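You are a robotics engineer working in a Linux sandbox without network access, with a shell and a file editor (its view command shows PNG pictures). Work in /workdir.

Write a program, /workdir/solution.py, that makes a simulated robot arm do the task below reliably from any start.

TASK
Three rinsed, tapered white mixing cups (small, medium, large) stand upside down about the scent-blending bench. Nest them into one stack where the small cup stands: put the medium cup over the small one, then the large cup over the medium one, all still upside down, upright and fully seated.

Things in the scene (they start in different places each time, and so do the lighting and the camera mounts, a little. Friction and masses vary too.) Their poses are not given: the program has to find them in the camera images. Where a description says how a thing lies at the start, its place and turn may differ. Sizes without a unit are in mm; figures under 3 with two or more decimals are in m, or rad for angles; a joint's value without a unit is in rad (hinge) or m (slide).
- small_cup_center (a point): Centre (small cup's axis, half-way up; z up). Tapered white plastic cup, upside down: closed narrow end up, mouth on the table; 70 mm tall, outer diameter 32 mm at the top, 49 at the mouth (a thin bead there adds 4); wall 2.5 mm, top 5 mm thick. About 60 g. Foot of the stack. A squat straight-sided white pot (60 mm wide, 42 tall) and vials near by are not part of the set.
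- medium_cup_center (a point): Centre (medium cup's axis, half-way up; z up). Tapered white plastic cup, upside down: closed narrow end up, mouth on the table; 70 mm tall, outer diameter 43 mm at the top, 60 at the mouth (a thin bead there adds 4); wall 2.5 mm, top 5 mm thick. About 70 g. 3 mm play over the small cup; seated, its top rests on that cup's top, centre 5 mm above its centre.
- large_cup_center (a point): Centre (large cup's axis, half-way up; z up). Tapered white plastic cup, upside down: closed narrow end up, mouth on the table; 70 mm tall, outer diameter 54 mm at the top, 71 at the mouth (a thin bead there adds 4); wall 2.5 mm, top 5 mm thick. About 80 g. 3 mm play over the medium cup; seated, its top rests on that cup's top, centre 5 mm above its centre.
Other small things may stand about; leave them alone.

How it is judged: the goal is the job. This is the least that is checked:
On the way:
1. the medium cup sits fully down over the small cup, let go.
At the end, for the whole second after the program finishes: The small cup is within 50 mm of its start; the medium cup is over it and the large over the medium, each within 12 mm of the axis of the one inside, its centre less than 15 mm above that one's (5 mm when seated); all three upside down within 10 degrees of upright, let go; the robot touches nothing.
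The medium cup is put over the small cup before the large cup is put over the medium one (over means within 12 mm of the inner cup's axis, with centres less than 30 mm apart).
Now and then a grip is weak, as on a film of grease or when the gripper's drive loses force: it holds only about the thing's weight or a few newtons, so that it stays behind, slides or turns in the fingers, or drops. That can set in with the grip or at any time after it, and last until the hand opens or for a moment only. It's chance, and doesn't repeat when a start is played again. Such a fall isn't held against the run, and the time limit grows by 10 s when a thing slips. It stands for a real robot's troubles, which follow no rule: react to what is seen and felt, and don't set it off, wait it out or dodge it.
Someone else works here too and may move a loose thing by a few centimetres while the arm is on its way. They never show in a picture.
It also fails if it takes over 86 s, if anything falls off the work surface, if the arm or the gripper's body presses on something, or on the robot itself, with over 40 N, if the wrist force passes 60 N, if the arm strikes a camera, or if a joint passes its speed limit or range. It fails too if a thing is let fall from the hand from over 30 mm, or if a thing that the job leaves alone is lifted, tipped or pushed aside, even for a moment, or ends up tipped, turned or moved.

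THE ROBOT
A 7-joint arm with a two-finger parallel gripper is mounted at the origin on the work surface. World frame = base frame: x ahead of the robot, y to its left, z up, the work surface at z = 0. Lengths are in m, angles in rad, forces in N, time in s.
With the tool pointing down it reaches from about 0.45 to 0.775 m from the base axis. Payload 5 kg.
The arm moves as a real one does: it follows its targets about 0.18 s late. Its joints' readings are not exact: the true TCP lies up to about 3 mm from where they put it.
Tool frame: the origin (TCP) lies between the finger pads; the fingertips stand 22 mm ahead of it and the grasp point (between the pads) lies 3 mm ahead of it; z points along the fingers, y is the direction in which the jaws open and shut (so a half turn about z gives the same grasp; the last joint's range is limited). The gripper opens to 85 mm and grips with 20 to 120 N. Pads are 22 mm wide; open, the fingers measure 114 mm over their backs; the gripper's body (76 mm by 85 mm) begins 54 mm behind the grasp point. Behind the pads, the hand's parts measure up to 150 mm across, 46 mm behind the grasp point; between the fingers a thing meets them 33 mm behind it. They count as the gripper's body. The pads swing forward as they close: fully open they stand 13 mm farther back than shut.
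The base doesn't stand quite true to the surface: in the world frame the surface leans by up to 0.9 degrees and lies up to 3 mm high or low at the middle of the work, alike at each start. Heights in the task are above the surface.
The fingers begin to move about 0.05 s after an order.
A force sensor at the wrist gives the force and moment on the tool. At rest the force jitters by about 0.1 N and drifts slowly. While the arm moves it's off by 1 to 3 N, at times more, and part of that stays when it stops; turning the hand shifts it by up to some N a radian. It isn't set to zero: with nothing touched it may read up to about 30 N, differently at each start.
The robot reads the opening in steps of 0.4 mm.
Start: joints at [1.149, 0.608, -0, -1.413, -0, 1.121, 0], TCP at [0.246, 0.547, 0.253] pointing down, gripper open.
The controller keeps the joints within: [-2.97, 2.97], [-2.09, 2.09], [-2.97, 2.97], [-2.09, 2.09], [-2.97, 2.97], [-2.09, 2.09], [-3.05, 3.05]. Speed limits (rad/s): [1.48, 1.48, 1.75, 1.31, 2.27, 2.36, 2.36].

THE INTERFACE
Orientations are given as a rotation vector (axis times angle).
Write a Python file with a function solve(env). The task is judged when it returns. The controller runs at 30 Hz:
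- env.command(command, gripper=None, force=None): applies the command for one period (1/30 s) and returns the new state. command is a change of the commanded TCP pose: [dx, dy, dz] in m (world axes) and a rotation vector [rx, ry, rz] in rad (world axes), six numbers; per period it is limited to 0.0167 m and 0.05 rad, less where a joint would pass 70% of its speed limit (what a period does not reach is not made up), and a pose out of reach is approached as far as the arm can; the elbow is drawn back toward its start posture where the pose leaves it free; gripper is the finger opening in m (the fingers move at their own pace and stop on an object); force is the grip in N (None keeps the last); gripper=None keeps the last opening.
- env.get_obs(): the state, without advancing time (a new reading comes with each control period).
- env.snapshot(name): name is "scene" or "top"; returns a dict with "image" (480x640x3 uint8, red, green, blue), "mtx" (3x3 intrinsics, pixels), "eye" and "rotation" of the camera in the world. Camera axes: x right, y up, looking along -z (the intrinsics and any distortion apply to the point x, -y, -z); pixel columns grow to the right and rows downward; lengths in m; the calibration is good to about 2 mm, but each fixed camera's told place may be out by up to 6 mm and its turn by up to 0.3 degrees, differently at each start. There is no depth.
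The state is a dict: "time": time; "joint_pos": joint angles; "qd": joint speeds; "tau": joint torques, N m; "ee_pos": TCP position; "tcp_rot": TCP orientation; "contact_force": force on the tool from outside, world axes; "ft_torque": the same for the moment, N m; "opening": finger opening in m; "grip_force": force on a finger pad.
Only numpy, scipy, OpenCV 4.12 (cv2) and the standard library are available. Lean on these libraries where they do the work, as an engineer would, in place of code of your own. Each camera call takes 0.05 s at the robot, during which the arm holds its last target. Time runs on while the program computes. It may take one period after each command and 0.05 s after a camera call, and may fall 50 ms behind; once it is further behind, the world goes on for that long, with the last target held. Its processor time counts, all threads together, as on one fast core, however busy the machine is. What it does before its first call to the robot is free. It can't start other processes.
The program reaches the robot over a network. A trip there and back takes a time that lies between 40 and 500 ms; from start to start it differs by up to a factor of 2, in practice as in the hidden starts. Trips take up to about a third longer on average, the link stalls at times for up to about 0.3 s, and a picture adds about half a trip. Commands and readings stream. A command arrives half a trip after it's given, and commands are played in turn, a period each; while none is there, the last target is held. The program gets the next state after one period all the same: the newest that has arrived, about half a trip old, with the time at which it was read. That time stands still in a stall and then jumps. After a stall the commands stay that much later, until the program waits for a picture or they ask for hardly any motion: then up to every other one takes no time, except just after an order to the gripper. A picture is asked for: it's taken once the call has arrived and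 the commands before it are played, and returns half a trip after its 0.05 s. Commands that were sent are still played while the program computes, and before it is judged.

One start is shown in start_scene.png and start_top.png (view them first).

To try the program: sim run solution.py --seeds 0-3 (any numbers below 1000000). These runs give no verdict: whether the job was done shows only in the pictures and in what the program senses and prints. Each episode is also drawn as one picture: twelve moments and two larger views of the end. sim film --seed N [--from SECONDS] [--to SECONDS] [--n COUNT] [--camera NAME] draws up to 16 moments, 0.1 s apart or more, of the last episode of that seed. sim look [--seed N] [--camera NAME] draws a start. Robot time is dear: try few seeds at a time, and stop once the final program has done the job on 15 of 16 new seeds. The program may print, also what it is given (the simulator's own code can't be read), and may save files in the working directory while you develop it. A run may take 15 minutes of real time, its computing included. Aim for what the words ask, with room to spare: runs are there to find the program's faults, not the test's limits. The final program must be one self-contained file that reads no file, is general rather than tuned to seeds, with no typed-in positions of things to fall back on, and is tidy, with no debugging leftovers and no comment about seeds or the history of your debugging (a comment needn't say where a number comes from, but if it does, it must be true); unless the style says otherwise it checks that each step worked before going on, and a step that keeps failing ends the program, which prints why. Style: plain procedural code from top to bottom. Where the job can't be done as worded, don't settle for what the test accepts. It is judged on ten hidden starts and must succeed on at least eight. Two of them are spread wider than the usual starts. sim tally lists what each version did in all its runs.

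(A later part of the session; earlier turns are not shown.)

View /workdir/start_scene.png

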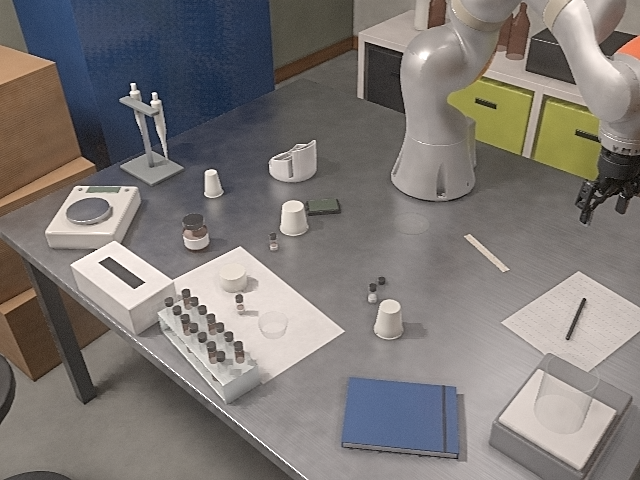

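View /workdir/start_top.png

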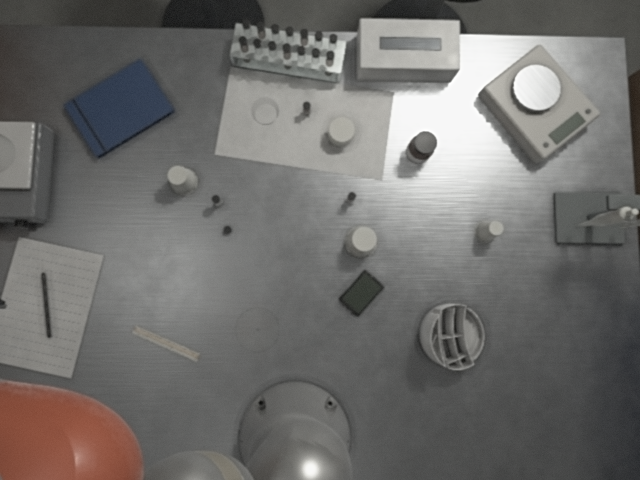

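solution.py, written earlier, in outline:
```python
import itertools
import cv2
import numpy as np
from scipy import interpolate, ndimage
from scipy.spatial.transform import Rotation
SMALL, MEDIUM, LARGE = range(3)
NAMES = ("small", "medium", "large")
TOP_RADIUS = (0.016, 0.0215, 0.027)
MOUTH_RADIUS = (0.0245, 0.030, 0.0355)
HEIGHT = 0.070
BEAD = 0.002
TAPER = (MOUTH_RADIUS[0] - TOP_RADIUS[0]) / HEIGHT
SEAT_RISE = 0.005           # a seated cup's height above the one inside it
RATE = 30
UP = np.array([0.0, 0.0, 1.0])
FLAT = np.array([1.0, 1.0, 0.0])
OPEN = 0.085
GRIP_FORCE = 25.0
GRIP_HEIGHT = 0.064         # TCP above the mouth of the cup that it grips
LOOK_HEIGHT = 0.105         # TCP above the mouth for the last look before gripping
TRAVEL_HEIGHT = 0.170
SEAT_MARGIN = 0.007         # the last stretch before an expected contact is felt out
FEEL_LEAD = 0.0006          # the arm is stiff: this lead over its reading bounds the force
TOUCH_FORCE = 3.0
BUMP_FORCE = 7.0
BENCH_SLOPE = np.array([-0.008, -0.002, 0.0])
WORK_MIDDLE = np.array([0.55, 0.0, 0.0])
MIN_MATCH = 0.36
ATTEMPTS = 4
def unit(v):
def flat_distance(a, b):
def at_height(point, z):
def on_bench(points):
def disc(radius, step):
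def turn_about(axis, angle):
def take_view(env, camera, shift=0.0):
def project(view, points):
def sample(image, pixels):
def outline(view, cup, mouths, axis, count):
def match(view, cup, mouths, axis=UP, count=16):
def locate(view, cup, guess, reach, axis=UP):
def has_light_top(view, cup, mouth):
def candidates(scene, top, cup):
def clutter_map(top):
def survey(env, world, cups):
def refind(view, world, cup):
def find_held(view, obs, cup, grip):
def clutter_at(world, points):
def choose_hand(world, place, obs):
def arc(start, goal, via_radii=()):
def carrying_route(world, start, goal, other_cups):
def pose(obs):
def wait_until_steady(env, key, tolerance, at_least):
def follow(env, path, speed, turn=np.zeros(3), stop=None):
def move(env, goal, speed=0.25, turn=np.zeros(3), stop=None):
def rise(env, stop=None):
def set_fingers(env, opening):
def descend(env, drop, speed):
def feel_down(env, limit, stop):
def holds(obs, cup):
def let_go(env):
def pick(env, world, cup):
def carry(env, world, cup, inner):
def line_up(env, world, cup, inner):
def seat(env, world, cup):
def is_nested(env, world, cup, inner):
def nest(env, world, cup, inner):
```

```bash
cd /workdir; cat data/r_{63683,87476,55217,47596}.txt | sed 's/array//g'; cat > show.py <<'E'
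from solution import *
import pickle,sys
class E:
    def __init__(s,d): s.d=d
    def snapshot(s,n): return s.d
ims=[]
for tag in sys.argv[1:]:
    shots,log,ev=pickle.load(open(f'data/r_{tag}.pkl','rb'))
    for i,(n,k,r,o,w,a) in enumerate(ev):
        if w: W=w
        if n!='find_held': continue
        s=shots[k][2]; v=take_view(E(s),'scene',W['shift']); m=project(v,o['ee_pos']); x0,y0=int(m.real)-32,int(m.imag)-20
        im=cv2.resize(s['image'][y0:y0+105,x0:x0+64,::-1],None,fx=5,fy=5,interpolation=cv2.INTER_CUBIC)
        L=[(a[0],*r[:2])] if r else []
        L.append((a[0]-1,ev[i+1][4]['cups'][a[0]-1],UP))
        for c,p,ax in L:
            for q in outline(v,c,p[None],ax,16)[0][0]: cv2.circle(im,(int((q.real-x0+.5)*5),int((q.imag-y0+.5)*5)),1,(0,0,255),-1)
        cv2.putText(im,f"{tag} {o['time']:.1f}",(5,20),0,.6,(0,255,255)); ims.append(im)
ims=ims[:18]
while len(ims)%6: ims.append(ims[0]*0)
cv2.imwrite('o.png',np.vstack([np.hstack(ims[i:i+6]) for i in range(0,len(ims),6)]))
E
python3 show.py 63683 87476 55217 47596; python3 -c "
import pickle,numpy as np
np.set_printoptions(precision=4,suppress=True,linewidth=200)
s,log,ev=pickle.load(open('data/r_55217.pkl','rb'))
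for p,o in log[:1000:5]: print(p,round(o['time'],2),o['ee_pos'],o['joint_pos'][[0,2,6]],o['contact_force'][2].round(1))"
```

View /workdir/o.png

```text
1.4 survey -> True tcp[0.2456 0.5474 0.2533] op 0.0854 ({0: ([ 0.4805,  0.4655, -0.0004]), 1: ([0.4849, 0.1443, 0.0002]), 2: ([ 0.4081, -0.3029,  0.0017])}, ([0.0125, 0.0039, 0.    ]))
6.5 refind -> True tcp[0.4849 0.1443 0.17  ] op 0.0790 (1, ([0.4849, 0.1443, 0.0002]), ([0.7571]))
9.8 refind -> True tcp[0.4849 0.1443 0.1052] op 0.0790 (1, ([0.4853, 0.1447, 0.0002]), ([0.652]))
11.9 set_fingers -> {'time': 11.95, 'joint_pos': ([ 0.2954,  0.732 , -0.008 , -1.8114,  0.0094,  0.5981, -0.3792]), 'qd': ([-0.003 , -0.0013,  0.0042, -0.0012, -0.0043, -0.0003,  0.0053]), 'tau': ([  0.1829, -48.7914,  -0.6754,  13.7025,  -0.5095,  -0.7154,   0.0489]), 'ee_pos': ([0.485 , 0.1443, 0.0645]), 'tcp_rot': ([2.9716, 1.0193, 0.0003]), 'contact_force': ([  7.8763,  17.1582, -17.8199]), 'ft_torque': ([ 0.2663,  0.0905, -0.163 ]), 'grip_force': 24.11570979107637, 'opening': 0.048106} tcp[0.485  0.1443 0.0645] op 0.0481 24.1
13.3 pick -> None tcp[0.4849 0.1443 0.1697] op 0.0477 
13.6 refind -> True tcp[0.4849 0.1443 0.1697] op 0.0477 (0, ([ 0.4801,  0.4655, -0.0004]), ([0.7065]))
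18.8 carry -> None tcp[0.4801 0.4655 0.17  ] op 0.0477 
19.1 find_held -> (([0.4801, 0.4663, 0.1045]), ([0.0002, 0.0002, 1.    ])) tcp[0.4801 0.4655 0.17  ] op 0.0477 
19.1 refind -> True tcp[0.4801 0.4655 0.17  ] op 0.0477 (0, ([ 0.4805,  0.4655, -0.0004]), ([0.439]))
21.1 find_held -> (([0.4805, 0.4655, 0.0856]), ([-0.,  0.,  1.])) tcp[0.4805 0.4647 0.1511] op 0.0477 
21.1 refind -> False tcp[0.4805 0.4647 0.1511] op 0.0477 (0, ([ 0.4805,  0.4655, -0.0004]), ([0.3537]))
21.1 line_up -> the small cup is no longer where it was tcp[0.4805 0.4647 0.1511] op 0.0477 
1.4 survey -> True tcp[0.2456 0.5474 0.2533] op 0.0854 ({0: ([ 0.592 , -0.0179, -0.0003]), 1: ([0.4256, 0.3029, 0.0004]), 2: ([ 0.6028, -0.3383,  0.0003])}, ([-0.0064,  0.0025,  0.    ]))
6.8 refind -> True tcp[0.4256 0.3029 0.17  ] op 0.0790 (1, ([0.426 , 0.3029, 0.0004]), ([0.6141]))
10.7 refind -> True tcp[0.426  0.3029 0.1054] op 0.0790 (1, ([0.426 , 0.3029, 0.0004]), ([0.6142]))
12.8 set_fingers -> {'time': 12.8333, 'joint_pos': ([ 0.6261,  0.7552, -0.0107, -1.7587,  0.0125,  0.6275,  0.8999]), 'qd': ([ 0.0004,  0.0011,  0.0045, -0.0014, -0.0034,  0.0012,  0.0025]), 'tau': ([ -0.4012, -50.5955,  -0.983 ,  14.3006,  -0.3934,  -0.7169,   0.0169]), 'ee_pos': ([0.4261, 0.303 , 0.0647]), 'tcp_rot': ([-3.1081,  0.4565, -0.0002]), 'contact_force': ([ -0.5698, -18.1425,   4.6888]), 'ft_torque': ([-0.3429,  0.5159, -0.2106]), 'grip_force': 24.206627730745822, 'opening': 0.047747} tcp[0.4261 0.303  0.0647] op 0.0477 24.2
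14.2 pick -> None tcp[0.426  0.3029 0.1697] op 0.0477 
14.4 refind -> True tcp[0.426  0.3029 0.1697] op 0.0477 (0, ([ 0.5916, -0.0179, -0.0003]), ([0.6824]))
19.9 carry -> None tcp[ 0.5916 -0.0179  0.17  ] op 0.0477 
20.2 find_held -> (([ 0.592 , -0.0091,  0.106 ]), ([-0.    ,  0.0002,  1.    ])) tcp[ 0.5916 -0.0179  0.17  ] op 0.0477 
20.2 refind -> True tcp[ 0.5916 -0.0179  0.17  ] op 0.0477 (0, ([ 0.5924, -0.0175, -0.0003]), ([0.4293]))
23.8 find_held -> (([ 0.592 , -0.0175,  0.0857]), ([-0., -0.,  1.])) tcp[ 0.592  -0.0263  0.1497] op 0.0477 
23.8 refind -> True tcp[ 0.592  -0.0263  0.1497] op 0.0477 (0, ([ 0.5968, -0.0135, -0.0003]), ([0.4193]))
24.9 find_held -> (([ 0.5972, -0.0139,  0.0857]), ([0., 0., 1.])) tcp[ 0.5968 -0.0223  0.1497] op 0.0477 
24.9 refind -> True tcp[ 0.5968 -0.0223  0.1497] op 0.0477 (0, ([ 0.5908, -0.0175, -0.0003]), ([0.4024]))
25.9 find_held -> (([ 0.5908, -0.0179,  0.0857]), ([-0.,  0.,  1.])) tcp[ 0.5904 -0.0259  0.1497] op 0.0477 
25.9 refind -> True tcp[ 0.5904 -0.0259  0.1497] op 0.0477 (0, ([ 0.5972, -0.0123, -0.0003]), ([0.4078]))
27.2 find_held -> (([ 0.5972, -0.0115,  0.0857]), ([0., 0., 1.])) tcp[ 0.5968 -0.0203  0.1497] op 0.0477 
27.2 refind -> True tcp[ 0.5968 -0.0203  0.1497] op 0.0477 (0, ([ 0.5912, -0.0179, -0.0003]), ([0.3958]))
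28.1 find_held -> (([ 0.5904, -0.0187,  0.0857]), ([-0., -0.,  1.])) tcp[ 0.5908 -0.0267  0.1497] op 0.0477 
28.1 refind -> True tcp[ 0.5908 -0.0267  0.1497] op 0.0477 (0, ([ 0.5976, -0.0127, -0.0003]), ([0.3879]))
29.0 line_up -> it would not line up tcp[ 0.598  -0.0207  0.1497] op 0.0477 
1.5 survey -> True tcp[0.2456 0.5474 0.2533] op 0.0854 ({0: ([ 0.5339, -0.3038,  0.0007]), 1: ([0.4427, 0.0126, 0.0008]), 2: ([ 0.5015,  0.3286, -0.0003])}, ([ 0.0031, -0.0066,  0.    ]))
4.5 refind -> True tcp[0.4427 0.0126 0.17  ] op 0.0790 (1, ([0.4591, 0.0042, 0.0008]), ([0.6671]))
5.9 refind -> True tcp[0.4591 0.0042 0.1058] op 0.0790 (1, ([0.4587, 0.0038, 0.0008]), ([0.669]))
8.1 set_fingers -> {'time': 8.05, 'joint_pos': ([ 0.0676,  0.67  , -0.0724, -1.9527,  0.0903,  0.5218, -1.0465]), 'qd': ([ 0.0011,  0.001 ,  0.001 , -0.0026,  0.0002,  0.0009, -0.0017]), 'tau': ([  0.1409, -44.2576,  -1.3187,  12.2028,  -0.2946,  -0.7441,   0.0182]), 'ee_pos': ([0.4592, 0.0042, 0.065 ]), 'tcp_rot': ([2.7727, 1.4771, 0.0002]), 'contact_force': ([ -3.3111,  -7.1117, -12.1355]), 'ft_torque': ([ 0.225 ,  0.8655, -0.0822]), 'grip_force': 23.92901542931213, 'opening': 0.048106} tcp[0.4592 0.0042 0.065 ] op 0.0481 23.9
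11.9 pick -> None tcp[0.4591 0.0042 0.1698] op 0.0481 
12.1 refind -> True tcp[0.4591 0.0042 0.1698] op 0.0481 (0, ([ 0.5339, -0.3038,  0.0007]), ([0.7663]))
19.7 carry -> None tcp[ 0.5339 -0.3038  0.17  ] op 0.0481 
20.0 find_held -> (([ 0.5415, -0.2918,  0.106 ]), ([-0.0001, -0.0001,  1.    ])) tcp[ 0.5339 -0.3038  0.17  ] op 0.0481 
20.0 refind -> True tcp[ 0.5339 -0.3038  0.17  ] op 0.0481 (0, ([ 0.5343, -0.3034,  0.0007]), ([0.6394]))
23.7 find_held -> (([ 0.5339, -0.3042,  0.0867]), ([-0.,  0.,  1.])) tcp[ 0.5267 -0.3154  0.1507] op 0.0481 
23.7 refind -> True tcp[ 0.5267 -0.3154  0.1507] op 0.0481 (0, ([ 0.5339, -0.3038,  0.0007]), ([0.5649]))
25.4 line_up -> None tcp[ 0.5267 -0.315   0.1507] op 0.0481 
31.8 feel_down -> True tcp[ 0.5267 -0.315   0.0706] op 0.0481 FELT 6.3
32.5 set_fingers -> {'time': 32.45, 'joint_pos': ([-0.5381,  0.8867, -0.0013, -1.4502,  0.0013,  0.8047,  1.4133]), 'qd': ([-0.0002,  0.0006, -0.001 , -0.0019, -0.0013, -0.0013, -0.0016]), 'tau': ([  0.537 , -65.3888,  -0.5675,  19.31  ,  -0.5296,   0.0059,   0.0528]), 'ee_pos': ([ 0.5267, -0.315 ,  0.0707]), 'tcp_rot': ([ 1.7589, -2.603 ,  0.    ]), 'contact_force': ([ -1.4277,  -6.2415, -26.1438]), 'ft_torque': ([-0.1323, -0.3737,  0.0963]), 'grip_force': 0.0, 'opening': 0.070005} tcp[ 0.5267 -0.315   0.0707] op 0.0700 0.0
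33.9 seat -> None tcp[ 0.5267 -0.315   0.1699] op 0.0700 
34.0 is_nested -> True tcp[ 0.5267 -0.315   0.17  ] op 0.0700 ({1: ([ 0.5316, -0.3025,  0.0057]), 2: ([ 0.4992,  0.3295, -0.0003])}, ([ 0.0008, -0.0057,  0.    ]))
42.0 refind -> True tcp[0.4992 0.3295 0.17  ] op 0.0851 (2, ([ 0.4992,  0.3291, -0.0003]), ([0.6982]))
46.1 refind -> True tcp[0.4992 0.3291 0.1047] op 0.0851 (2, ([ 0.4992,  0.3295, -0.0003]), ([0.721]))
48.4 set_fingers -> {'time': 48.3583, 'joint_pos': ([ 0.575 ,  0.8715,  0.0118, -1.5066, -0.0131,  0.7632, -0.4522]), 'qd': ([ 0.0018, -0.0025, -0.0058, -0.0015,  0.006 , -0.0018, -0.0042]), 'tau': ([ -0.2784, -58.8567,  -0.6634,  16.9449,  -0.5533,  -0.4965,  -0.0349]), 'ee_pos': ([0.4993, 0.3292, 0.064 ]), 'tcp_rot': ([-2.7229, -1.5668, -0.0006]), 'contact_force': ([ -1.9363,  -7.7887, -16.8843]), 'ft_torque': ([ 0.1108,  0.6199, -0.103 ]), 'grip_force': 24.957666611589957, 'opening': 0.057081} tcp[0.4993 0.3292 0.064 ] op 0.0571 25.0
49.8 pick -> None tcp[0.4992 0.3291 0.1696] op 0.0571 
49.9 refind -> True tcp[0.4992 0.3291 0.1697] op 0.0571 (1, ([ 0.5316, -0.3021,  0.0057]), ([0.7807]))
57.6 carry -> None tcp[ 0.5316 -0.302   0.17  ] op 0.0571 
58.0 find_held -> (([ 0.538 , -0.2936,  0.106 ]), ([-0.0002, -0.0002,  1.    ])) tcp[ 0.5316 -0.302   0.17  ] op 0.0571 
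58.0 refind -> True tcp[ 0.5316 -0.302   0.17  ] op 0.0571 (1, ([ 0.5308, -0.3029,  0.0057]), ([0.5956]))
61.8 find_held -> (([ 0.5304, -0.3028,  0.0917]), ([-0.,  0.,  1.])) tcp[ 0.5244 -0.3112  0.1557] op 0.0571 
61.8 refind -> True tcp[ 0.5244 -0.3112  0.1557] op 0.0571 (1, ([ 0.532 , -0.3021,  0.0057]), ([0.5785]))
63.4 line_up -> None tcp[ 0.526  -0.3104  0.1557] op 0.0571 
69.3 feel_down -> True tcp[ 0.526  -0.3105  0.0762] op 0.0571 FELT 5.6
70.0 set_fingers -> {'time': 69.95, 'joint_pos': ([-0.5319,  0.8724, -0.0017, -1.4612,  0.0013,  0.808 ,  1.4212]), 'qd': ([-0.0011, -0.0019, -0.    ,  0.0011,  0.0012, -0.0007, -0.0004]), 'tau': ([  0.535 , -64.9241,  -0.5023,  19.3474,  -0.4525,   0.0152,   0.0135]), 'ee_pos': ([ 0.526 , -0.3105,  0.0763]), 'tcp_rot': ([ 1.7561, -2.6045,  0.0002]), 'contact_force': ([ -1.6288,  -6.3138, -26.2028]), 'ft_torque': ([-0.1359, -0.3673,  0.0954]), 'grip_force': 0.0, 'opening': 0.07898} tcp[ 0.526  -0.3105  0.0763] op 0.0790 0.0
71.2 seat -> None tcp[ 0.526  -0.3105  0.1698] op 0.0790 
71.4 is_nested -> True tcp[ 0.526  -0.3105  0.17  ] op 0.0790 ({2: ([ 0.5274, -0.3011,  0.0107])}, ([-0.0014, -0.0047,  0.    ]))
1.5 survey -> True tcp[0.2456 0.5474 0.2533] op 0.0854 ({0: ([ 0.549 , -0.2679,  0.0005]), 1: ([ 0.5794,  0.1317, -0.0005]), 2: ([0.4302, 0.3713, 0.0002])}, ([ 0.0002, -0.0011,  0.    ]))
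6.7 refind -> True tcp[0.5794 0.1317 0.17  ] op 0.0790 (1, ([ 0.5674,  0.1549, -0.0005]), ([0.6474]))
8.2 refind -> True tcp[0.5674 0.1549 0.1045] op 0.0790 (1, ([ 0.5674,  0.1545, -0.0005]), ([0.6494]))
10.4 set_fingers -> {'time': 10.3917, 'joint_pos': ([ 0.2707,  0.8558, -0.0063, -1.5412,  0.007 ,  0.7444, -0.7072]), 'qd': ([-0.0043, -0.0034,  0.0051, -0.0016, -0.0048,  0.0017,  0.0023]), 'tau': ([  0.3751, -57.222 ,  -0.5393,  16.7289,  -0.3773,  -0.8143,   0.0605]), 'ee_pos': ([0.5675, 0.1549, 0.0638]), 'tcp_rot': ([2.7802, 1.4627, 0.0003]), 'contact_force': ([ 6.3843, -1.374 , 11.6731]), 'ft_torque': ([-0.19  ,  0.4106, -0.0291]), 'grip_force': 24.38133585244941, 'opening': 0.048106} tcp[0.5675 0.1549 0.0638] op 0.0481 24.4
11.8 pick -> None tcp[0.5674 0.1549 0.1696] op 0.0474 
12.0 refind -> True tcp[0.5674 0.1549 0.1697] op 0.0474 (0, ([ 0.5494, -0.2675,  0.0005]), ([0.7669]))
18.4 carry -> None tcp[ 0.5494 -0.2675  0.17  ] op 0.0474 
18.8 find_held -> (([ 0.5486, -0.2739,  0.1031]), ([ 0.0003, -0.0001,  1.    ])) tcp[ 0.5494 -0.2675  0.17  ] op 0.0474 
18.8 refind -> True tcp[ 0.5494 -0.2675  0.17  ] op 0.0474 (0, ([ 0.5494, -0.2675,  0.0005]), ([0.7632]))
20.0 find_held -> (([ 0.5478, -0.2667,  0.0865]), ([0., 0., 1.])) tcp[ 0.5502 -0.2611  0.1535] op 0.0474 
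20.0 refind -> True tcp[ 0.5502 -0.2611  0.1535] op 0.0474 (0, ([ 0.5494, -0.2675,  0.0005]), ([0.5741]))
20.8 line_up -> None tcp[ 0.5517 -0.2619  0.1535] op 0.0474 
27.8 feel_down -> True tcp[ 0.5518 -0.262   0.0716] op 0.0474 FELT 8.0
28.5 set_fingers -> {'time': 28.4833, 'joint_pos': ([-0.4428,  0.88  , -0.0006, -1.4613,  0.0006,  0.8   , -1.0955]), 'qd': ([-0.0015, -0.0003, -0.0008, -0.0024,  0.0015, -0.0022, -0.0003]), 'tau': ([  0.5319, -65.0793,  -0.4892,  19.2685,  -0.4903,  -0.0314,  -0.0139]), 'ee_pos': ([ 0.5518, -0.2619,  0.0716]), 'tcp_rot': ([2.9761, 1.0058, 0.0003]), 'contact_force': ([ 8.7362, -0.492 ,  0.5178]), 'ft_torque': ([ 0.0014, -0.1117, -0.0395]), 'grip_force': 0.0, 'opening': 0.069287} tcp[ 0.5518 -0.2619  0.0716] op 0.0693 0.0
29.8 seat -> None tcp[ 0.5518 -0.2619  0.1699] op 0.0693 
30.0 is_nested -> True tcp[ 0.5518 -0.2619  0.17  ] op 0.0693 ({1: ([ 0.5504, -0.2647,  0.0055]), 2: ([0.4284, 0.3737, 0.0002])}, ([-0.0016,  0.0013,  0.    ]))
35.7 refind -> True tcp[0.4284 0.3737 0.17  ] op 0.0851 (2, ([0.4284, 0.3737, 0.0002]), ([0.7773]))
37.3 refind -> True tcp[0.4284 0.3737 0.1052] op 0.0851 (2, ([0.4284, 0.3737, 0.0002]), ([0.7631]))
39.5 set_fingers -> {'time': 39.5, 'joint_pos': ([ 0.7123,  0.8232,  0.0072, -1.6093, -0.0085,  0.7086, -0.2395]), 'qd': ([ 0.0029,  0.0027, -0.0011, -0.0003,  0.0021,  0.0024,  0.0003]), 'tau': ([ -0.2014, -54.2596,  -0.5177,  15.7391,  -0.4623,  -0.8662,  -0.0329]), 'ee_pos': ([0.4285, 0.3737, 0.0646]), 'tcp_rot': ([2.7842, 1.4551, 0.0008]), 'contact_force': ([ 6.7978, -2.1561, 13.9052]), 'ft_torque': ([-0.4294,  0.2608, -0.0653]), 'grip_force': 24.34544690709412, 'opening': 0.057799} tcp[0.4285 0.3737 0.0646] op 0.0578 24.3
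40.8 pick -> None tcp[0.4283 0.3736 0.1695] op 0.0574 
41.0 refind -> True tcp[0.4283 0.3736 0.1696] op 0.0574 (1, ([ 0.5504, -0.2651,  0.0055]), ([0.782]))
48.6 carry -> None tcp[ 0.5503 -0.2651  0.17  ] op 0.0574 
48.8 find_held -> (([ 0.5475, -0.2679,  0.1045]), ([0.0003, 0.0001, 1.    ])) tcp[ 0.5503 -0.2651  0.17  ] op 0.0574 
48.8 refind -> True tcp[ 0.5503 -0.2651  0.17  ] op 0.0574 (1, ([ 0.5516, -0.2627,  0.0055]), ([0.637]))
50.1 find_held -> (([ 0.5512, -0.2631,  0.0915]), ([0., 0., 1.])) tcp[ 0.5543 -0.2599  0.157 ] op 0.0574 
50.1 refind -> True tcp[ 0.5543 -0.2599  0.157 ] op 0.0574 (1, ([ 0.552 , -0.2635,  0.0055]), ([0.5599]))
50.8 line_up -> None tcp[ 0.5551 -0.2603  0.157 ] op 0.0574 
57.7 feel_down -> True tcp[ 0.5552 -0.2604  0.0755] op 0.0574 FELT 7.6
58.3 set_fingers -> {'time': 58.3167, 'joint_pos': ([-0.4382,  0.8774, -0.0006, -1.4531,  0.0009,  0.8106, -1.0905]), 'qd': ([-0.0013, -0.0007, -0.0014, -0.0013, -0.0008,  0.0011, -0.0001]), 'tau': ([  0.4691, -65.2095,  -0.5552,  19.4651,  -0.4516,  -0.0267,  -0.0085]), 'ee_pos': ([ 0.5552, -0.2604,  0.0756]), 'tcp_rot': ([2.9763, 1.005 , 0.0009]), 'contact_force': ([ 9.0657, -0.2911,  1.0079]), 'ft_torque': ([-0.001 , -0.1223, -0.0374]), 'grip_force': 0.0, 'opening': 0.07933899999999999} tcp[ 0.5552 -0.2604  0.0756] op 0.0793 0.0
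59.7 seat -> None tcp[ 0.5552 -0.2604  0.1699] op 0.0793 
59.9 is_nested -> True tcp[ 0.5552 -0.2604  0.17  ] op 0.0793 ({2: ([ 0.5532, -0.2631,  0.0105])}, ([-0.002 ,  0.0017,  0.    ]))
pick 1.54 [0.2456 0.5474 0.2533] [ 1.149 -0.     0.   ] -26.3
pick 1.71 [0.2457 0.5474 0.2533] [ 1.1489 -0.     -0.0001] -26.5
pick 1.87 [0.249  0.5448 0.2528] [ 1.1427 -0.0009 -0.0065] -26.4
pick 2.03 [0.2636 0.5331 0.2505] [ 1.115  -0.0052 -0.0338] -26.4
pick 2.2 [0.2886 0.5113 0.2465] [ 1.0657 -0.0129 -0.0825] -27.4
pick 2.37 [0.3209 0.4787 0.2407] [ 0.9965 -0.0235 -0.1512] -25.8
pick 2.52 [0.3553 0.4375 0.2339] [ 0.9144 -0.0361 -0.2334] -25.2
pick 2.7 [0.392  0.3819 0.2253] [ 0.8102 -0.052  -0.3388] -27.0
pick 2.86 [0.4205 0.3245 0.2167] [ 0.7076 -0.0673 -0.4434] -27.1
pick 3.03 [0.4436 0.257  0.2069] [ 0.5898 -0.0843 -0.5643] -24.9
pick 3.2 [0.456  0.1927 0.1976] [ 0.4781 -0.0995 -0.6793] -25.6
pick 3.37 [0.4597 0.1332 0.1888] [ 0.3731 -0.1136 -0.7884] -25.8
pick 3.53 [0.4567 0.0825 0.1812] [ 0.2799 -0.1244 -0.884 ] -25.8
pick 3.7 [0.4505 0.0443 0.1752] [ 0.2054 -0.1306 -0.9582] -26.0
pick 3.87 [0.4451 0.0213 0.1714] [ 0.1594 -0.1349 -1.0047] -25.6
pick 4.03 [0.4431 0.014  0.1702] [ 0.1415 -0.1328 -1.0183] -26.8
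pick 4.2 [0.4428 0.0128 0.17  ] [ 0.1375 -0.1309 -1.0199] -26.2
pick 4.57 [0.4427 0.0126 0.17  ] [ 0.1368 -0.1306 -1.0202] -26.2
pick 4.72 [0.4431 0.0125 0.1688] [ 0.136  -0.1302 -1.0211] -24.9
pick 4.89 [0.4461 0.011  0.1573] [ 0.1292 -0.1269 -1.0285] -25.2
pick 5.07 [0.4519 0.0081 0.135 ] [ 0.1147 -0.1187 -1.0415] -27.4
pick 5.23 [0.4568 0.0054 0.115 ] [ 0.1008 -0.1097 -1.0512] -28.2
pick 5.4 [0.4587 0.0044 0.1073] [ 0.0943 -0.1047 -1.0537] -26.7
pick 5.57 [0.459  0.0042 0.106 ] [ 0.093  -0.1038 -1.0539] -26.4
pick 5.92 [0.4591 0.0042 0.1058] [ 0.0928 -0.1035 -1.054 ] -26.1
pick 6.08 [0.4591 0.0042 0.1058] [ 0.0927 -0.1034 -1.0538] -26.3
pick 6.25 [0.4592 0.0042 0.1039] [ 0.0907 -0.1009 -1.0529] -25.9
pick 6.42 [0.4592 0.0042 0.0977] [ 0.0869 -0.0962 -1.0522] -26.3
pick 6.58 [0.4592 0.0042 0.0895] [ 0.083  -0.0914 -1.0523] -26.8
pick 6.75 [0.4591 0.0042 0.08  ] [ 0.0785 -0.0858 -1.052 ] -26.3
pick 6.92 [0.4591 0.0042 0.0716] [ 0.0738 -0.08   -1.0508] -25.6
pick 7.09 [0.4591 0.0042 0.0663] [ 0.0708 -0.0763 -1.0498] -26.7
pick 7.25 [0.4591 0.0042 0.0651] [ 0.0688 -0.0737 -1.0478] -26.5
pick 7.42 [0.4591 0.0042 0.0649] [ 0.0678 -0.0726 -1.0467] -26.4
pick 7.58 [0.4591 0.0042 0.0648] [ 0.0677 -0.0724 -1.0465] -26.4
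pick 7.75 [0.4591 0.0042 0.0648] [ 0.0676 -0.0724 -1.0465] -26.4
pick 7.91 [0.4592 0.0042 0.065 ] [ 0.0676 -0.0724 -1.0465] -12.2
pick 8.08 [0.4592 0.0042 0.065 ] [ 0.0676 -0.0724 -1.0465] -12.1
pick 8.26 [0.4592 0.0042 0.0652] [ 0.0676 -0.0724 -1.0464] -20.6
pick 8.41 [0.459  0.0042 0.0713] [ 0.0687 -0.0736 -1.0445] -28.4
pick 8.58 [0.4592 0.0042 0.0939] [ 0.0726 -0.0785 -1.0387] -29.3
pick 8.75 [0.4594 0.0043 0.124 ] [ 0.0768 -0.0835 -1.0305] -28.4
pick 8.92 [0.4595 0.0043 0.1518] [ 0.0798 -0.0869 -1.023 ] -26.5
pick 9.08 [0.4593 0.0042 0.1663] [ 0.0793 -0.0861 -1.018 ] -26.6
pick 9.25 [0.4592 0.0042 0.1693] [ 0.0783 -0.0848 -1.0163] -27.1
pick 9.42 [0.4591 0.0042 0.1697] [ 0.0766 -0.0827 -1.015 ] -27.2
pick 9.58 [0.4591 0.0042 0.1698] [ 0.0748 -0.0805 -1.0138] -27.2
pick 9.76 [0.4591 0.0042 0.1698] [ 0.0734 -0.0788 -1.0128] -27.1
pick 9.92 [0.4591 0.0042 0.1698] [ 0.0722 -0.0773 -1.012 ] -27.2
pick 10.08 [0.4591 0.0042 0.1698] [ 0.07   -0.0746 -1.0106] -26.9
pick 10.24 [0.4591 0.0042 0.1698] [ 0.069  -0.0734 -1.0099] -27.0
pick 10.42 [0.4591 0.0042 0.1698] [ 0.0678 -0.0719 -1.0091] -27.0
pick 10.58 [0.4591 0.0042 0.1698] [ 0.0663 -0.07   -1.0081] -27.3
pick 10.75 [0.4591 0.0042 0.1698] [ 0.0645 -0.0678 -1.0068] -27.6
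pick 10.92 [0.4591 0.0042 0.1698] [ 0.0628 -0.0658 -1.0057] -27.1
pick 11.08 [0.4591 0.0042 0.1698] [ 0.0611 -0.0637 -1.0046] -27.1
pick 11.23 [0.4591 0.0042 0.1698] [ 0.0599 -0.0622 -1.0038] -27.4
pick 11.42 [0.4591 0.0042 0.1698] [ 0.0584 -0.0603 -1.0028] -27.3
pick 11.59 [0.4591 0.0042 0.1698] [ 0.0568 -0.0584 -1.0017] -27.2
pick 11.76 [0.4591 0.0042 0.1698] [ 0.0555 -0.0569 -1.0009] -27.1
carry 12.26 [0.4591 0.0042 0.1698] [ 0.0526 -0.0533 -0.9989] -27.0
carry 12.43 [0.4591 0.0042 0.1698] [ 0.0525 -0.0532 -0.9987] -27.3
carry 12.59 [0.4601 0.0037 0.1698] [ 0.0528 -0.0549 -0.9925] -27.5
carry 12.76 [0.4633 0.0019 0.1698] [ 0.0535 -0.0609 -0.9716] -26.4
carry 12.93 [ 0.4689 -0.0015  0.1698] [ 0.0544 -0.0713 -0.9351] -27.1
carry 13.09 [ 0.4766 -0.0065  0.1698] [ 0.055  -0.0859 -0.8845] -27.0
carry 13.26 [ 0.4854 -0.0133  0.1698] [ 0.0541 -0.103  -0.824 ] -26.7
carry 13.43 [ 0.4955 -0.0232  0.1698] [ 0.05   -0.1241 -0.7476] -27.8
carry 13.59 [ 0.5041 -0.0352  0.1698] [ 0.0422 -0.1451 -0.6705] -28.1
carry 13.76 [ 0.5098 -0.0511  0.1698] [ 0.0293 -0.1691 -0.5841] -27.8
carry 13.93 [ 0.5069 -0.0683  0.1698] [ 0.0152 -0.1951 -0.4915] -25.9
carry 14.1 [ 0.4931 -0.0824  0.1698] [ 0.0082 -0.2241 -0.3813] -27.1
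carry 14.26 [ 0.4764 -0.0924  0.1699] [ 0.0076 -0.2524 -0.2729] -26.7
carry 14.43 [ 0.4581 -0.1032  0.1699] [ 0.0068 -0.2846 -0.1574] -26.6
carry 14.59 [ 0.4477 -0.1199  0.1699] [-0.0042 -0.319  -0.0508] -25.8
carry 14.76 [ 0.4507 -0.1398  0.1699] [-0.0227 -0.3485  0.0579] -26.1
carry 14.93 [ 0.4596 -0.1593  0.1699] [-0.0425 -0.3715  0.175 ] -26.7
carry 15.09 [ 0.4696 -0.1782  0.1699] [-0.0645 -0.3887  0.2967] -26.5
carry 15.26 [ 0.4787 -0.1969  0.17  ] [-0.0879 -0.4026  0.4182] -27.5
carry 15.43 [ 0.4876 -0.2149  0.17  ] [-0.1114 -0.4137  0.5383] -26.8
carry 15.59 [ 0.4962 -0.2317  0.17  ] [-0.1344 -0.4216  0.6558] -26.5
carry 15.76 [ 0.5044 -0.2471  0.17  ] [-0.157  -0.4263  0.7684] -25.6
carry 15.93 [ 0.5118 -0.2612  0.17  ] [-0.179  -0.4275  0.8738] -25.9
carry 16.09 [ 0.5184 -0.2736  0.17  ] [-0.2005 -0.4253  0.9698] -26.5
carry 16.26 [ 0.5239 -0.2841  0.17  ] [-0.221  -0.4194  1.0542] -27.5
carry 16.43 [ 0.5283 -0.2926  0.17  ] [-0.2403 -0.4098  1.1249] -27.0
carry 16.59 [ 0.5314 -0.2988  0.17  ] [-0.2582 -0.3965  1.1798] -26.7
carry 16.76 [ 0.5332 -0.3024  0.17  ] [-0.2744 -0.3793  1.2172] -26.8
carry 16.79 [ 0.5334 -0.3028  0.17  ] [-0.2774 -0.3753  1.2224] -27.1
carry 17.09 [ 0.5339 -0.3038  0.17  ] [-0.2964 -0.3469  1.2454] -27.0
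carry 17.26 [ 0.5339 -0.3038  0.17  ] [-0.3061 -0.3313  1.2541] -26.9
carry 17.43 [ 0.5339 -0.3038  0.17  ] [-0.318  -0.3123  1.2646] -27.3
carry 17.58 [ 0.5339 -0.3038  0.17  ] [-0.3291 -0.2946  1.2743] -27.0
carry 17.75 [ 0.5339 -0.3038  0.17  ] [-0.3402 -0.2769  1.284 ] -27.4
carry 17.93 [ 0.5339 -0.3038  0.17  ] [-0.3513 -0.2594  1.2936] -27.1
carry 18.09 [ 0.5339 -0.3038  0.17  ] [-0.3612 -0.2438  1.3021] -27.3
carry 18.26 [ 0.5339 -0.3038  0.17  ] [-0.3705 -0.229   1.3102] -26.9
carry 18.42 [ 0.5339 -0.3038  0.17  ] [-0.3788 -0.2159  1.3174] -27.2
carry 18.6 [ 0.5339 -0.3038  0.17  ] [-0.3879 -0.2016  1.3253] -27.4
carry 18.76 [ 0.5339 -0.3038  0.17  ] [-0.3953 -0.19    1.3316] -27.0
carry 18.93 [ 0.5339 -0.3038  0.17  ] [-0.403  -0.1779  1.3382] -26.9
carry 18.97 [ 0.5339 -0.3038  0.17  ] [-0.4044 -0.1757  1.3395] -27.1
carry 19.25 [ 0.5339 -0.3038  0.17  ] [-0.4158 -0.158   1.3492] -27.0
carry 19.42 [ 0.5339 -0.3038  0.17  ] [-0.4219 -0.1484  1.3544] -27.2
carry 19.59 [ 0.5339 -0.3038  0.17  ] [-0.4279 -0.139   1.3596] -27.1
line_up 20.14 [ 0.5339 -0.3038  0.17  ] [-0.4417 -0.1175  1.3714] -27.0
line_up 20.3 [ 0.5336 -0.3044  0.1689] [-0.4445 -0.115   1.3712] -26.3
line_up 20.47 [ 0.5308 -0.309   0.1614] [-0.4572 -0.1086  1.3647] -26.4
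line_up 20.63 [ 0.5276 -0.3139  0.1532] [-0.4711 -0.1017  1.3582] -27.4
line_up 20.8 [ 0.5268 -0.3152  0.1511] [-0.4776 -0.0954  1.359 ] -26.9
line_up 20.97 [ 0.5267 -0.3153  0.1508] [-0.4816 -0.0896  1.3619] -26.8
line_up 21.13 [ 0.5267 -0.3154  0.1507] [-0.4852 -0.0842  1.365 ] -26.9
line_up 21.3 [ 0.5267 -0.3154  0.1507] [-0.4883 -0.0792  1.3678] -27.0
line_up 21.47 [ 0.5267 -0.3154  0.1507] [-0.4914 -0.0745  1.3705] -27.1
line_up 21.63 [ 0.5267 -0.3154  0.1507] [-0.4943 -0.07    1.3732] -27.0
line_up 21.8 [ 0.5267 -0.3154  0.1507] [-0.497  -0.0657  1.3756] -27.0
line_up 21.97 [ 0.5267 -0.3154  0.1507] [-0.4996 -0.0618  1.3779] -26.9
line_up 22.13 [ 0.5267 -0.3154  0.1507] [-0.502  -0.058   1.3801] -26.9
line_up 22.3 [ 0.5267 -0.3154  0.1507] [-0.5043 -0.0545  1.3821] -26.8
line_up 22.47 [ 0.5267 -0.3154  0.1507] [-0.5064 -0.0512  1.384 ] -27.2
line_up 22.63 [ 0.5267 -0.3154  0.1507] [-0.5084 -0.0481  1.3858] -26.9
line_up 22.78 [ 0.5267 -0.3154  0.1507] [-0.5101 -0.0455  1.3873] -26.8
line_up 22.97 [ 0.5267 -0.3154  0.1507] [-0.5121 -0.0425  1.3891] -26.9
line_up 23.14 [ 0.5267 -0.3154  0.1507] [-0.5138 -0.0398  1.3907] -26.9
line_up 23.29 [ 0.5267 -0.3154  0.1507] [-0.5152 -0.0376  1.3919] -26.7
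line_up 23.47 [ 0.5267 -0.3154  0.1507] [-0.5167 -0.0352  1.3933] -27.0
line_up 23.88 [ 0.5267 -0.3154  0.1507] [-0.5189 -0.0319  1.3952] -26.7
line_up 24.06 [ 0.5267 -0.3153  0.1507] [-0.5195 -0.0308  1.396 ] -26.7
line_up 24.23 [ 0.5267 -0.3151  0.1507] [-0.5203 -0.0291  1.3973] -26.7
line_up 24.38 [ 0.5267 -0.315   0.1507] [-0.5212 -0.0274  1.3983] -26.7
line_up 24.54 [ 0.5267 -0.315   0.1507] [-0.5221 -0.026   1.3992] -26.6
line_up 24.72 [ 0.5267 -0.315   0.1507] [-0.5231 -0.0244  1.4001] -26.7
line_up 24.88 [ 0.5267 -0.315   0.1507] [-0.5241 -0.023   1.401 ] -26.8
line_up 25.05 [ 0.5267 -0.315   0.1507] [-0.525  -0.0216  1.4018] -26.8
line_up 25.22 [ 0.5267 -0.315   0.1507] [-0.5258 -0.0203  1.4025] -26.8
line_up 25.38 [ 0.5267 -0.315   0.1507] [-0.5264 -0.0193  1.4031] -26.7
seat 25.54 [ 0.5267 -0.315   0.1507] [-0.5271 -0.0183  1.4036] -26.6
seat 25.72 [ 0.5267 -0.315   0.1507] [-0.5278 -0.0172  1.4043] -26.5
seat 25.88 [ 0.5267 -0.315   0.1496] [-0.5285 -0.0161  1.4049] -27.0
seat 26.05 [ 0.5267 -0.315   0.1468] [-0.5292 -0.0151  1.4054] -26.6
seat 26.22 [ 0.5267 -0.315   0.1425] [-0.5298 -0.0141  1.4059] -26.9
seat 26.37 [ 0.5267 -0.315   0.1375] [-0.5303 -0.0133  1.4063] -27.6
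seat 26.55 [ 0.5267 -0.315   0.1302] [-0.531  -0.0123  1.4067] -27.3
seat 26.72 [ 0.5267 -0.315   0.1242] [-0.5314 -0.0116  1.407 ] -26.8
seat 26.88 [ 0.5267 -0.315   0.1174] [-0.5319 -0.0109  1.4073] -27.3
seat 27.05 [ 0.5267 -0.315   0.1098] [-0.5324 -0.0101  1.4077] -27.3
seat 27.22 [ 0.5267 -0.315   0.1022] [-0.5328 -0.0094  1.408 ] -28.1
seat 27.38 [ 0.5267 -0.315   0.0951] [-0.5332 -0.0088  1.4083] -27.4
seat 27.55 [ 0.5267 -0.315   0.0887] [-0.5336 -0.0082  1.4086] -27.0
seat 27.72 [ 0.5267 -0.315   0.0835] [-0.534  -0.0076  1.4089] -26.5
seat 27.88 [ 0.5267 -0.315   0.0796] [-0.5343 -0.0071  1.4092] -26.9
seat 28.03 [ 0.5267 -0.315   0.0775] [-0.5346 -0.0067  1.4095] -27.3
seat 28.22 [ 0.5267 -0.315   0.0768] [-0.535  -0.0061  1.4099] -27.0
seat 28.36 [ 0.5267 -0.315   0.0768] [-0.5352 -0.0057  1.4102] -27.1
seat 28.56 [ 0.5267 -0.315   0.0767] [-0.5355 -0.0053  1.4105] -26.7
seat 28.72 [ 0.5267 -0.315   0.0764] [-0.5357 -0.005   1.4107] -27.0
seat 28.88 [ 0.5267 -0.315   0.0761] [-0.5359 -0.0047  1.4109] -26.8
seat 29.05 [ 0.5267 -0.315   0.0758] [-0.5361 -0.0044  1.4111] -26.6
seat 29.22 [ 0.5267 -0.315   0.0754] [-0.5362 -0.0042  1.4113] -26.8
seat 29.39 [ 0.5267 -0.315   0.0751] [-0.5364 -0.0039  1.4115] -26.8
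seat 29.55 [ 0.5267 -0.315   0.0748] [-0.5365 -0.0037  1.4116] -26.8
seat 29.72 [ 0.5267 -0.315   0.0744] [-0.5367 -0.0035  1.4118] -26.8
seat 29.88 [ 0.5267 -0.315   0.0741] [-0.5368 -0.0033  1.4119] -27.0
seat 30.05 [ 0.5267 -0.315   0.0738] [-0.5369 -0.0031  1.4121] -26.6
seat 30.23 [ 0.5267 -0.315   0.0734] [-0.5371 -0.0029  1.4122] -26.7
seat 30.38 [ 0.5267 -0.315   0.0731] [-0.5372 -0.0027  1.4123] -27.1
seat 30.54 [ 0.5267 -0.315   0.0728] [-0.5373 -0.0026  1.4124] -27.3
seat 30.63 [ 0.5267 -0.315   0.0726] [-0.5373 -0.0025  1.4125] -27.0
seat 30.89 [ 0.5267 -0.315   0.0721] [-0.5374 -0.0023  1.4126] -27.0
seat 31.05 [ 0.5267 -0.315   0.0721] [-0.5375 -0.0022  1.4127] -27.2
seat 31.22 [ 0.5267 -0.315   0.0718] [-0.5376 -0.0021  1.4128] -27.1
seat 31.38 [ 0.5267 -0.315   0.0714] [-0.5377 -0.0019  1.4129] -26.7
seat 31.55 [ 0.5267 -0.315   0.0711] [-0.5378 -0.0018  1.413 ] -27.4
seat 31.72 [ 0.5267 -0.315   0.0708] [-0.5378 -0.0017  1.4131] -26.0
seat 31.88 [ 0.5267 -0.3151  0.0705] [-0.5379 -0.0016  1.4131] -20.7
seat 32.05 [ 0.5267 -0.315   0.0705] [-0.538  -0.0015  1.4132] -26.5
seat 32.23 [ 0.5267 -0.315   0.0706] [-0.538  -0.0014  1.4133] -26.2
seat 32.38 [ 0.5267 -0.315   0.0707] [-0.5381 -0.0013  1.4133] -26.3
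seat 32.48 [ 0.5267 -0.315   0.0707] [-0.5381 -0.0013  1.4133] -26.2
seat 32.71 [ 0.5267 -0.315   0.0708] [-0.5381 -0.0012  1.4134] -26.7
seat 32.89 [ 0.5266 -0.3149  0.0789] [-0.5382 -0.0011  1.4135] -28.6
seat 33.05 [ 0.5268 -0.315   0.0995] [-0.5382 -0.0011  1.4135] -27.7
seat 33.21 [ 0.5269 -0.3151  0.1267] [-0.5382 -0.0011  1.4136] -28.2
seat 33.38 [ 0.527  -0.3151  0.1541] [-0.5382 -0.0011  1.4137] -25.6
seat 33.55 [ 0.5269 -0.3151  0.1671] [-0.5383 -0.001   1.4137] -25.1
seat 33.72 [ 0.5268 -0.315   0.1696] [-0.5383 -0.0009  1.4137] -26.2
pick 34.08 [ 0.5267 -0.315   0.17  ] [-0.5384 -0.0008  1.4138] -26.3
pick 34.24 [ 0.5267 -0.315   0.17  ] [-0.5384 -0.0008  1.4138] -26.5
pick 34.41 [ 0.5272 -0.3141  0.17  ] [-0.5374  0.0003  1.4115] -26.2
pick 34.58 [ 0.5299 -0.3094  0.17  ] [-0.5323  0.0061  1.3995] -26.5
pick 34.75 [ 0.5329 -0.3039  0.17  ] [-0.5263  0.0125  1.3858] -26.5
pick 34.92 [ 0.538  -0.2943  0.17  ] [-0.5156  0.0234  1.3614] -26.6
pick 35.07 [ 0.5446 -0.2811  0.17  ] [-0.5009  0.0378  1.3286] -27.9
pick 35.25 [ 0.5541 -0.2607  0.17  ] [-0.4779  0.0591  1.2778] -26.4
pick 35.42 [ 0.5635 -0.2383  0.17  ] [-0.4527  0.0813  1.2227] -25.9
pick 35.59 [ 0.5735 -0.2112  0.17  ] [-0.422   0.1066  1.1567] -25.9
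pick 35.74 [ 0.5817 -0.1854  0.17  ] [-0.3925  0.1296  1.0944] -27.7
pick 35.91 [ 0.59   -0.1541  0.17  ] [-0.3568  0.156   1.0195] -26.9
pick 36.07 [ 0.5966 -0.1224  0.17  ] [-0.3201  0.1815  0.9438] -26.4
pick 36.25 [ 0.6024 -0.0835  0.17  ] [-0.2747  0.2109  0.8516] -27.0
```

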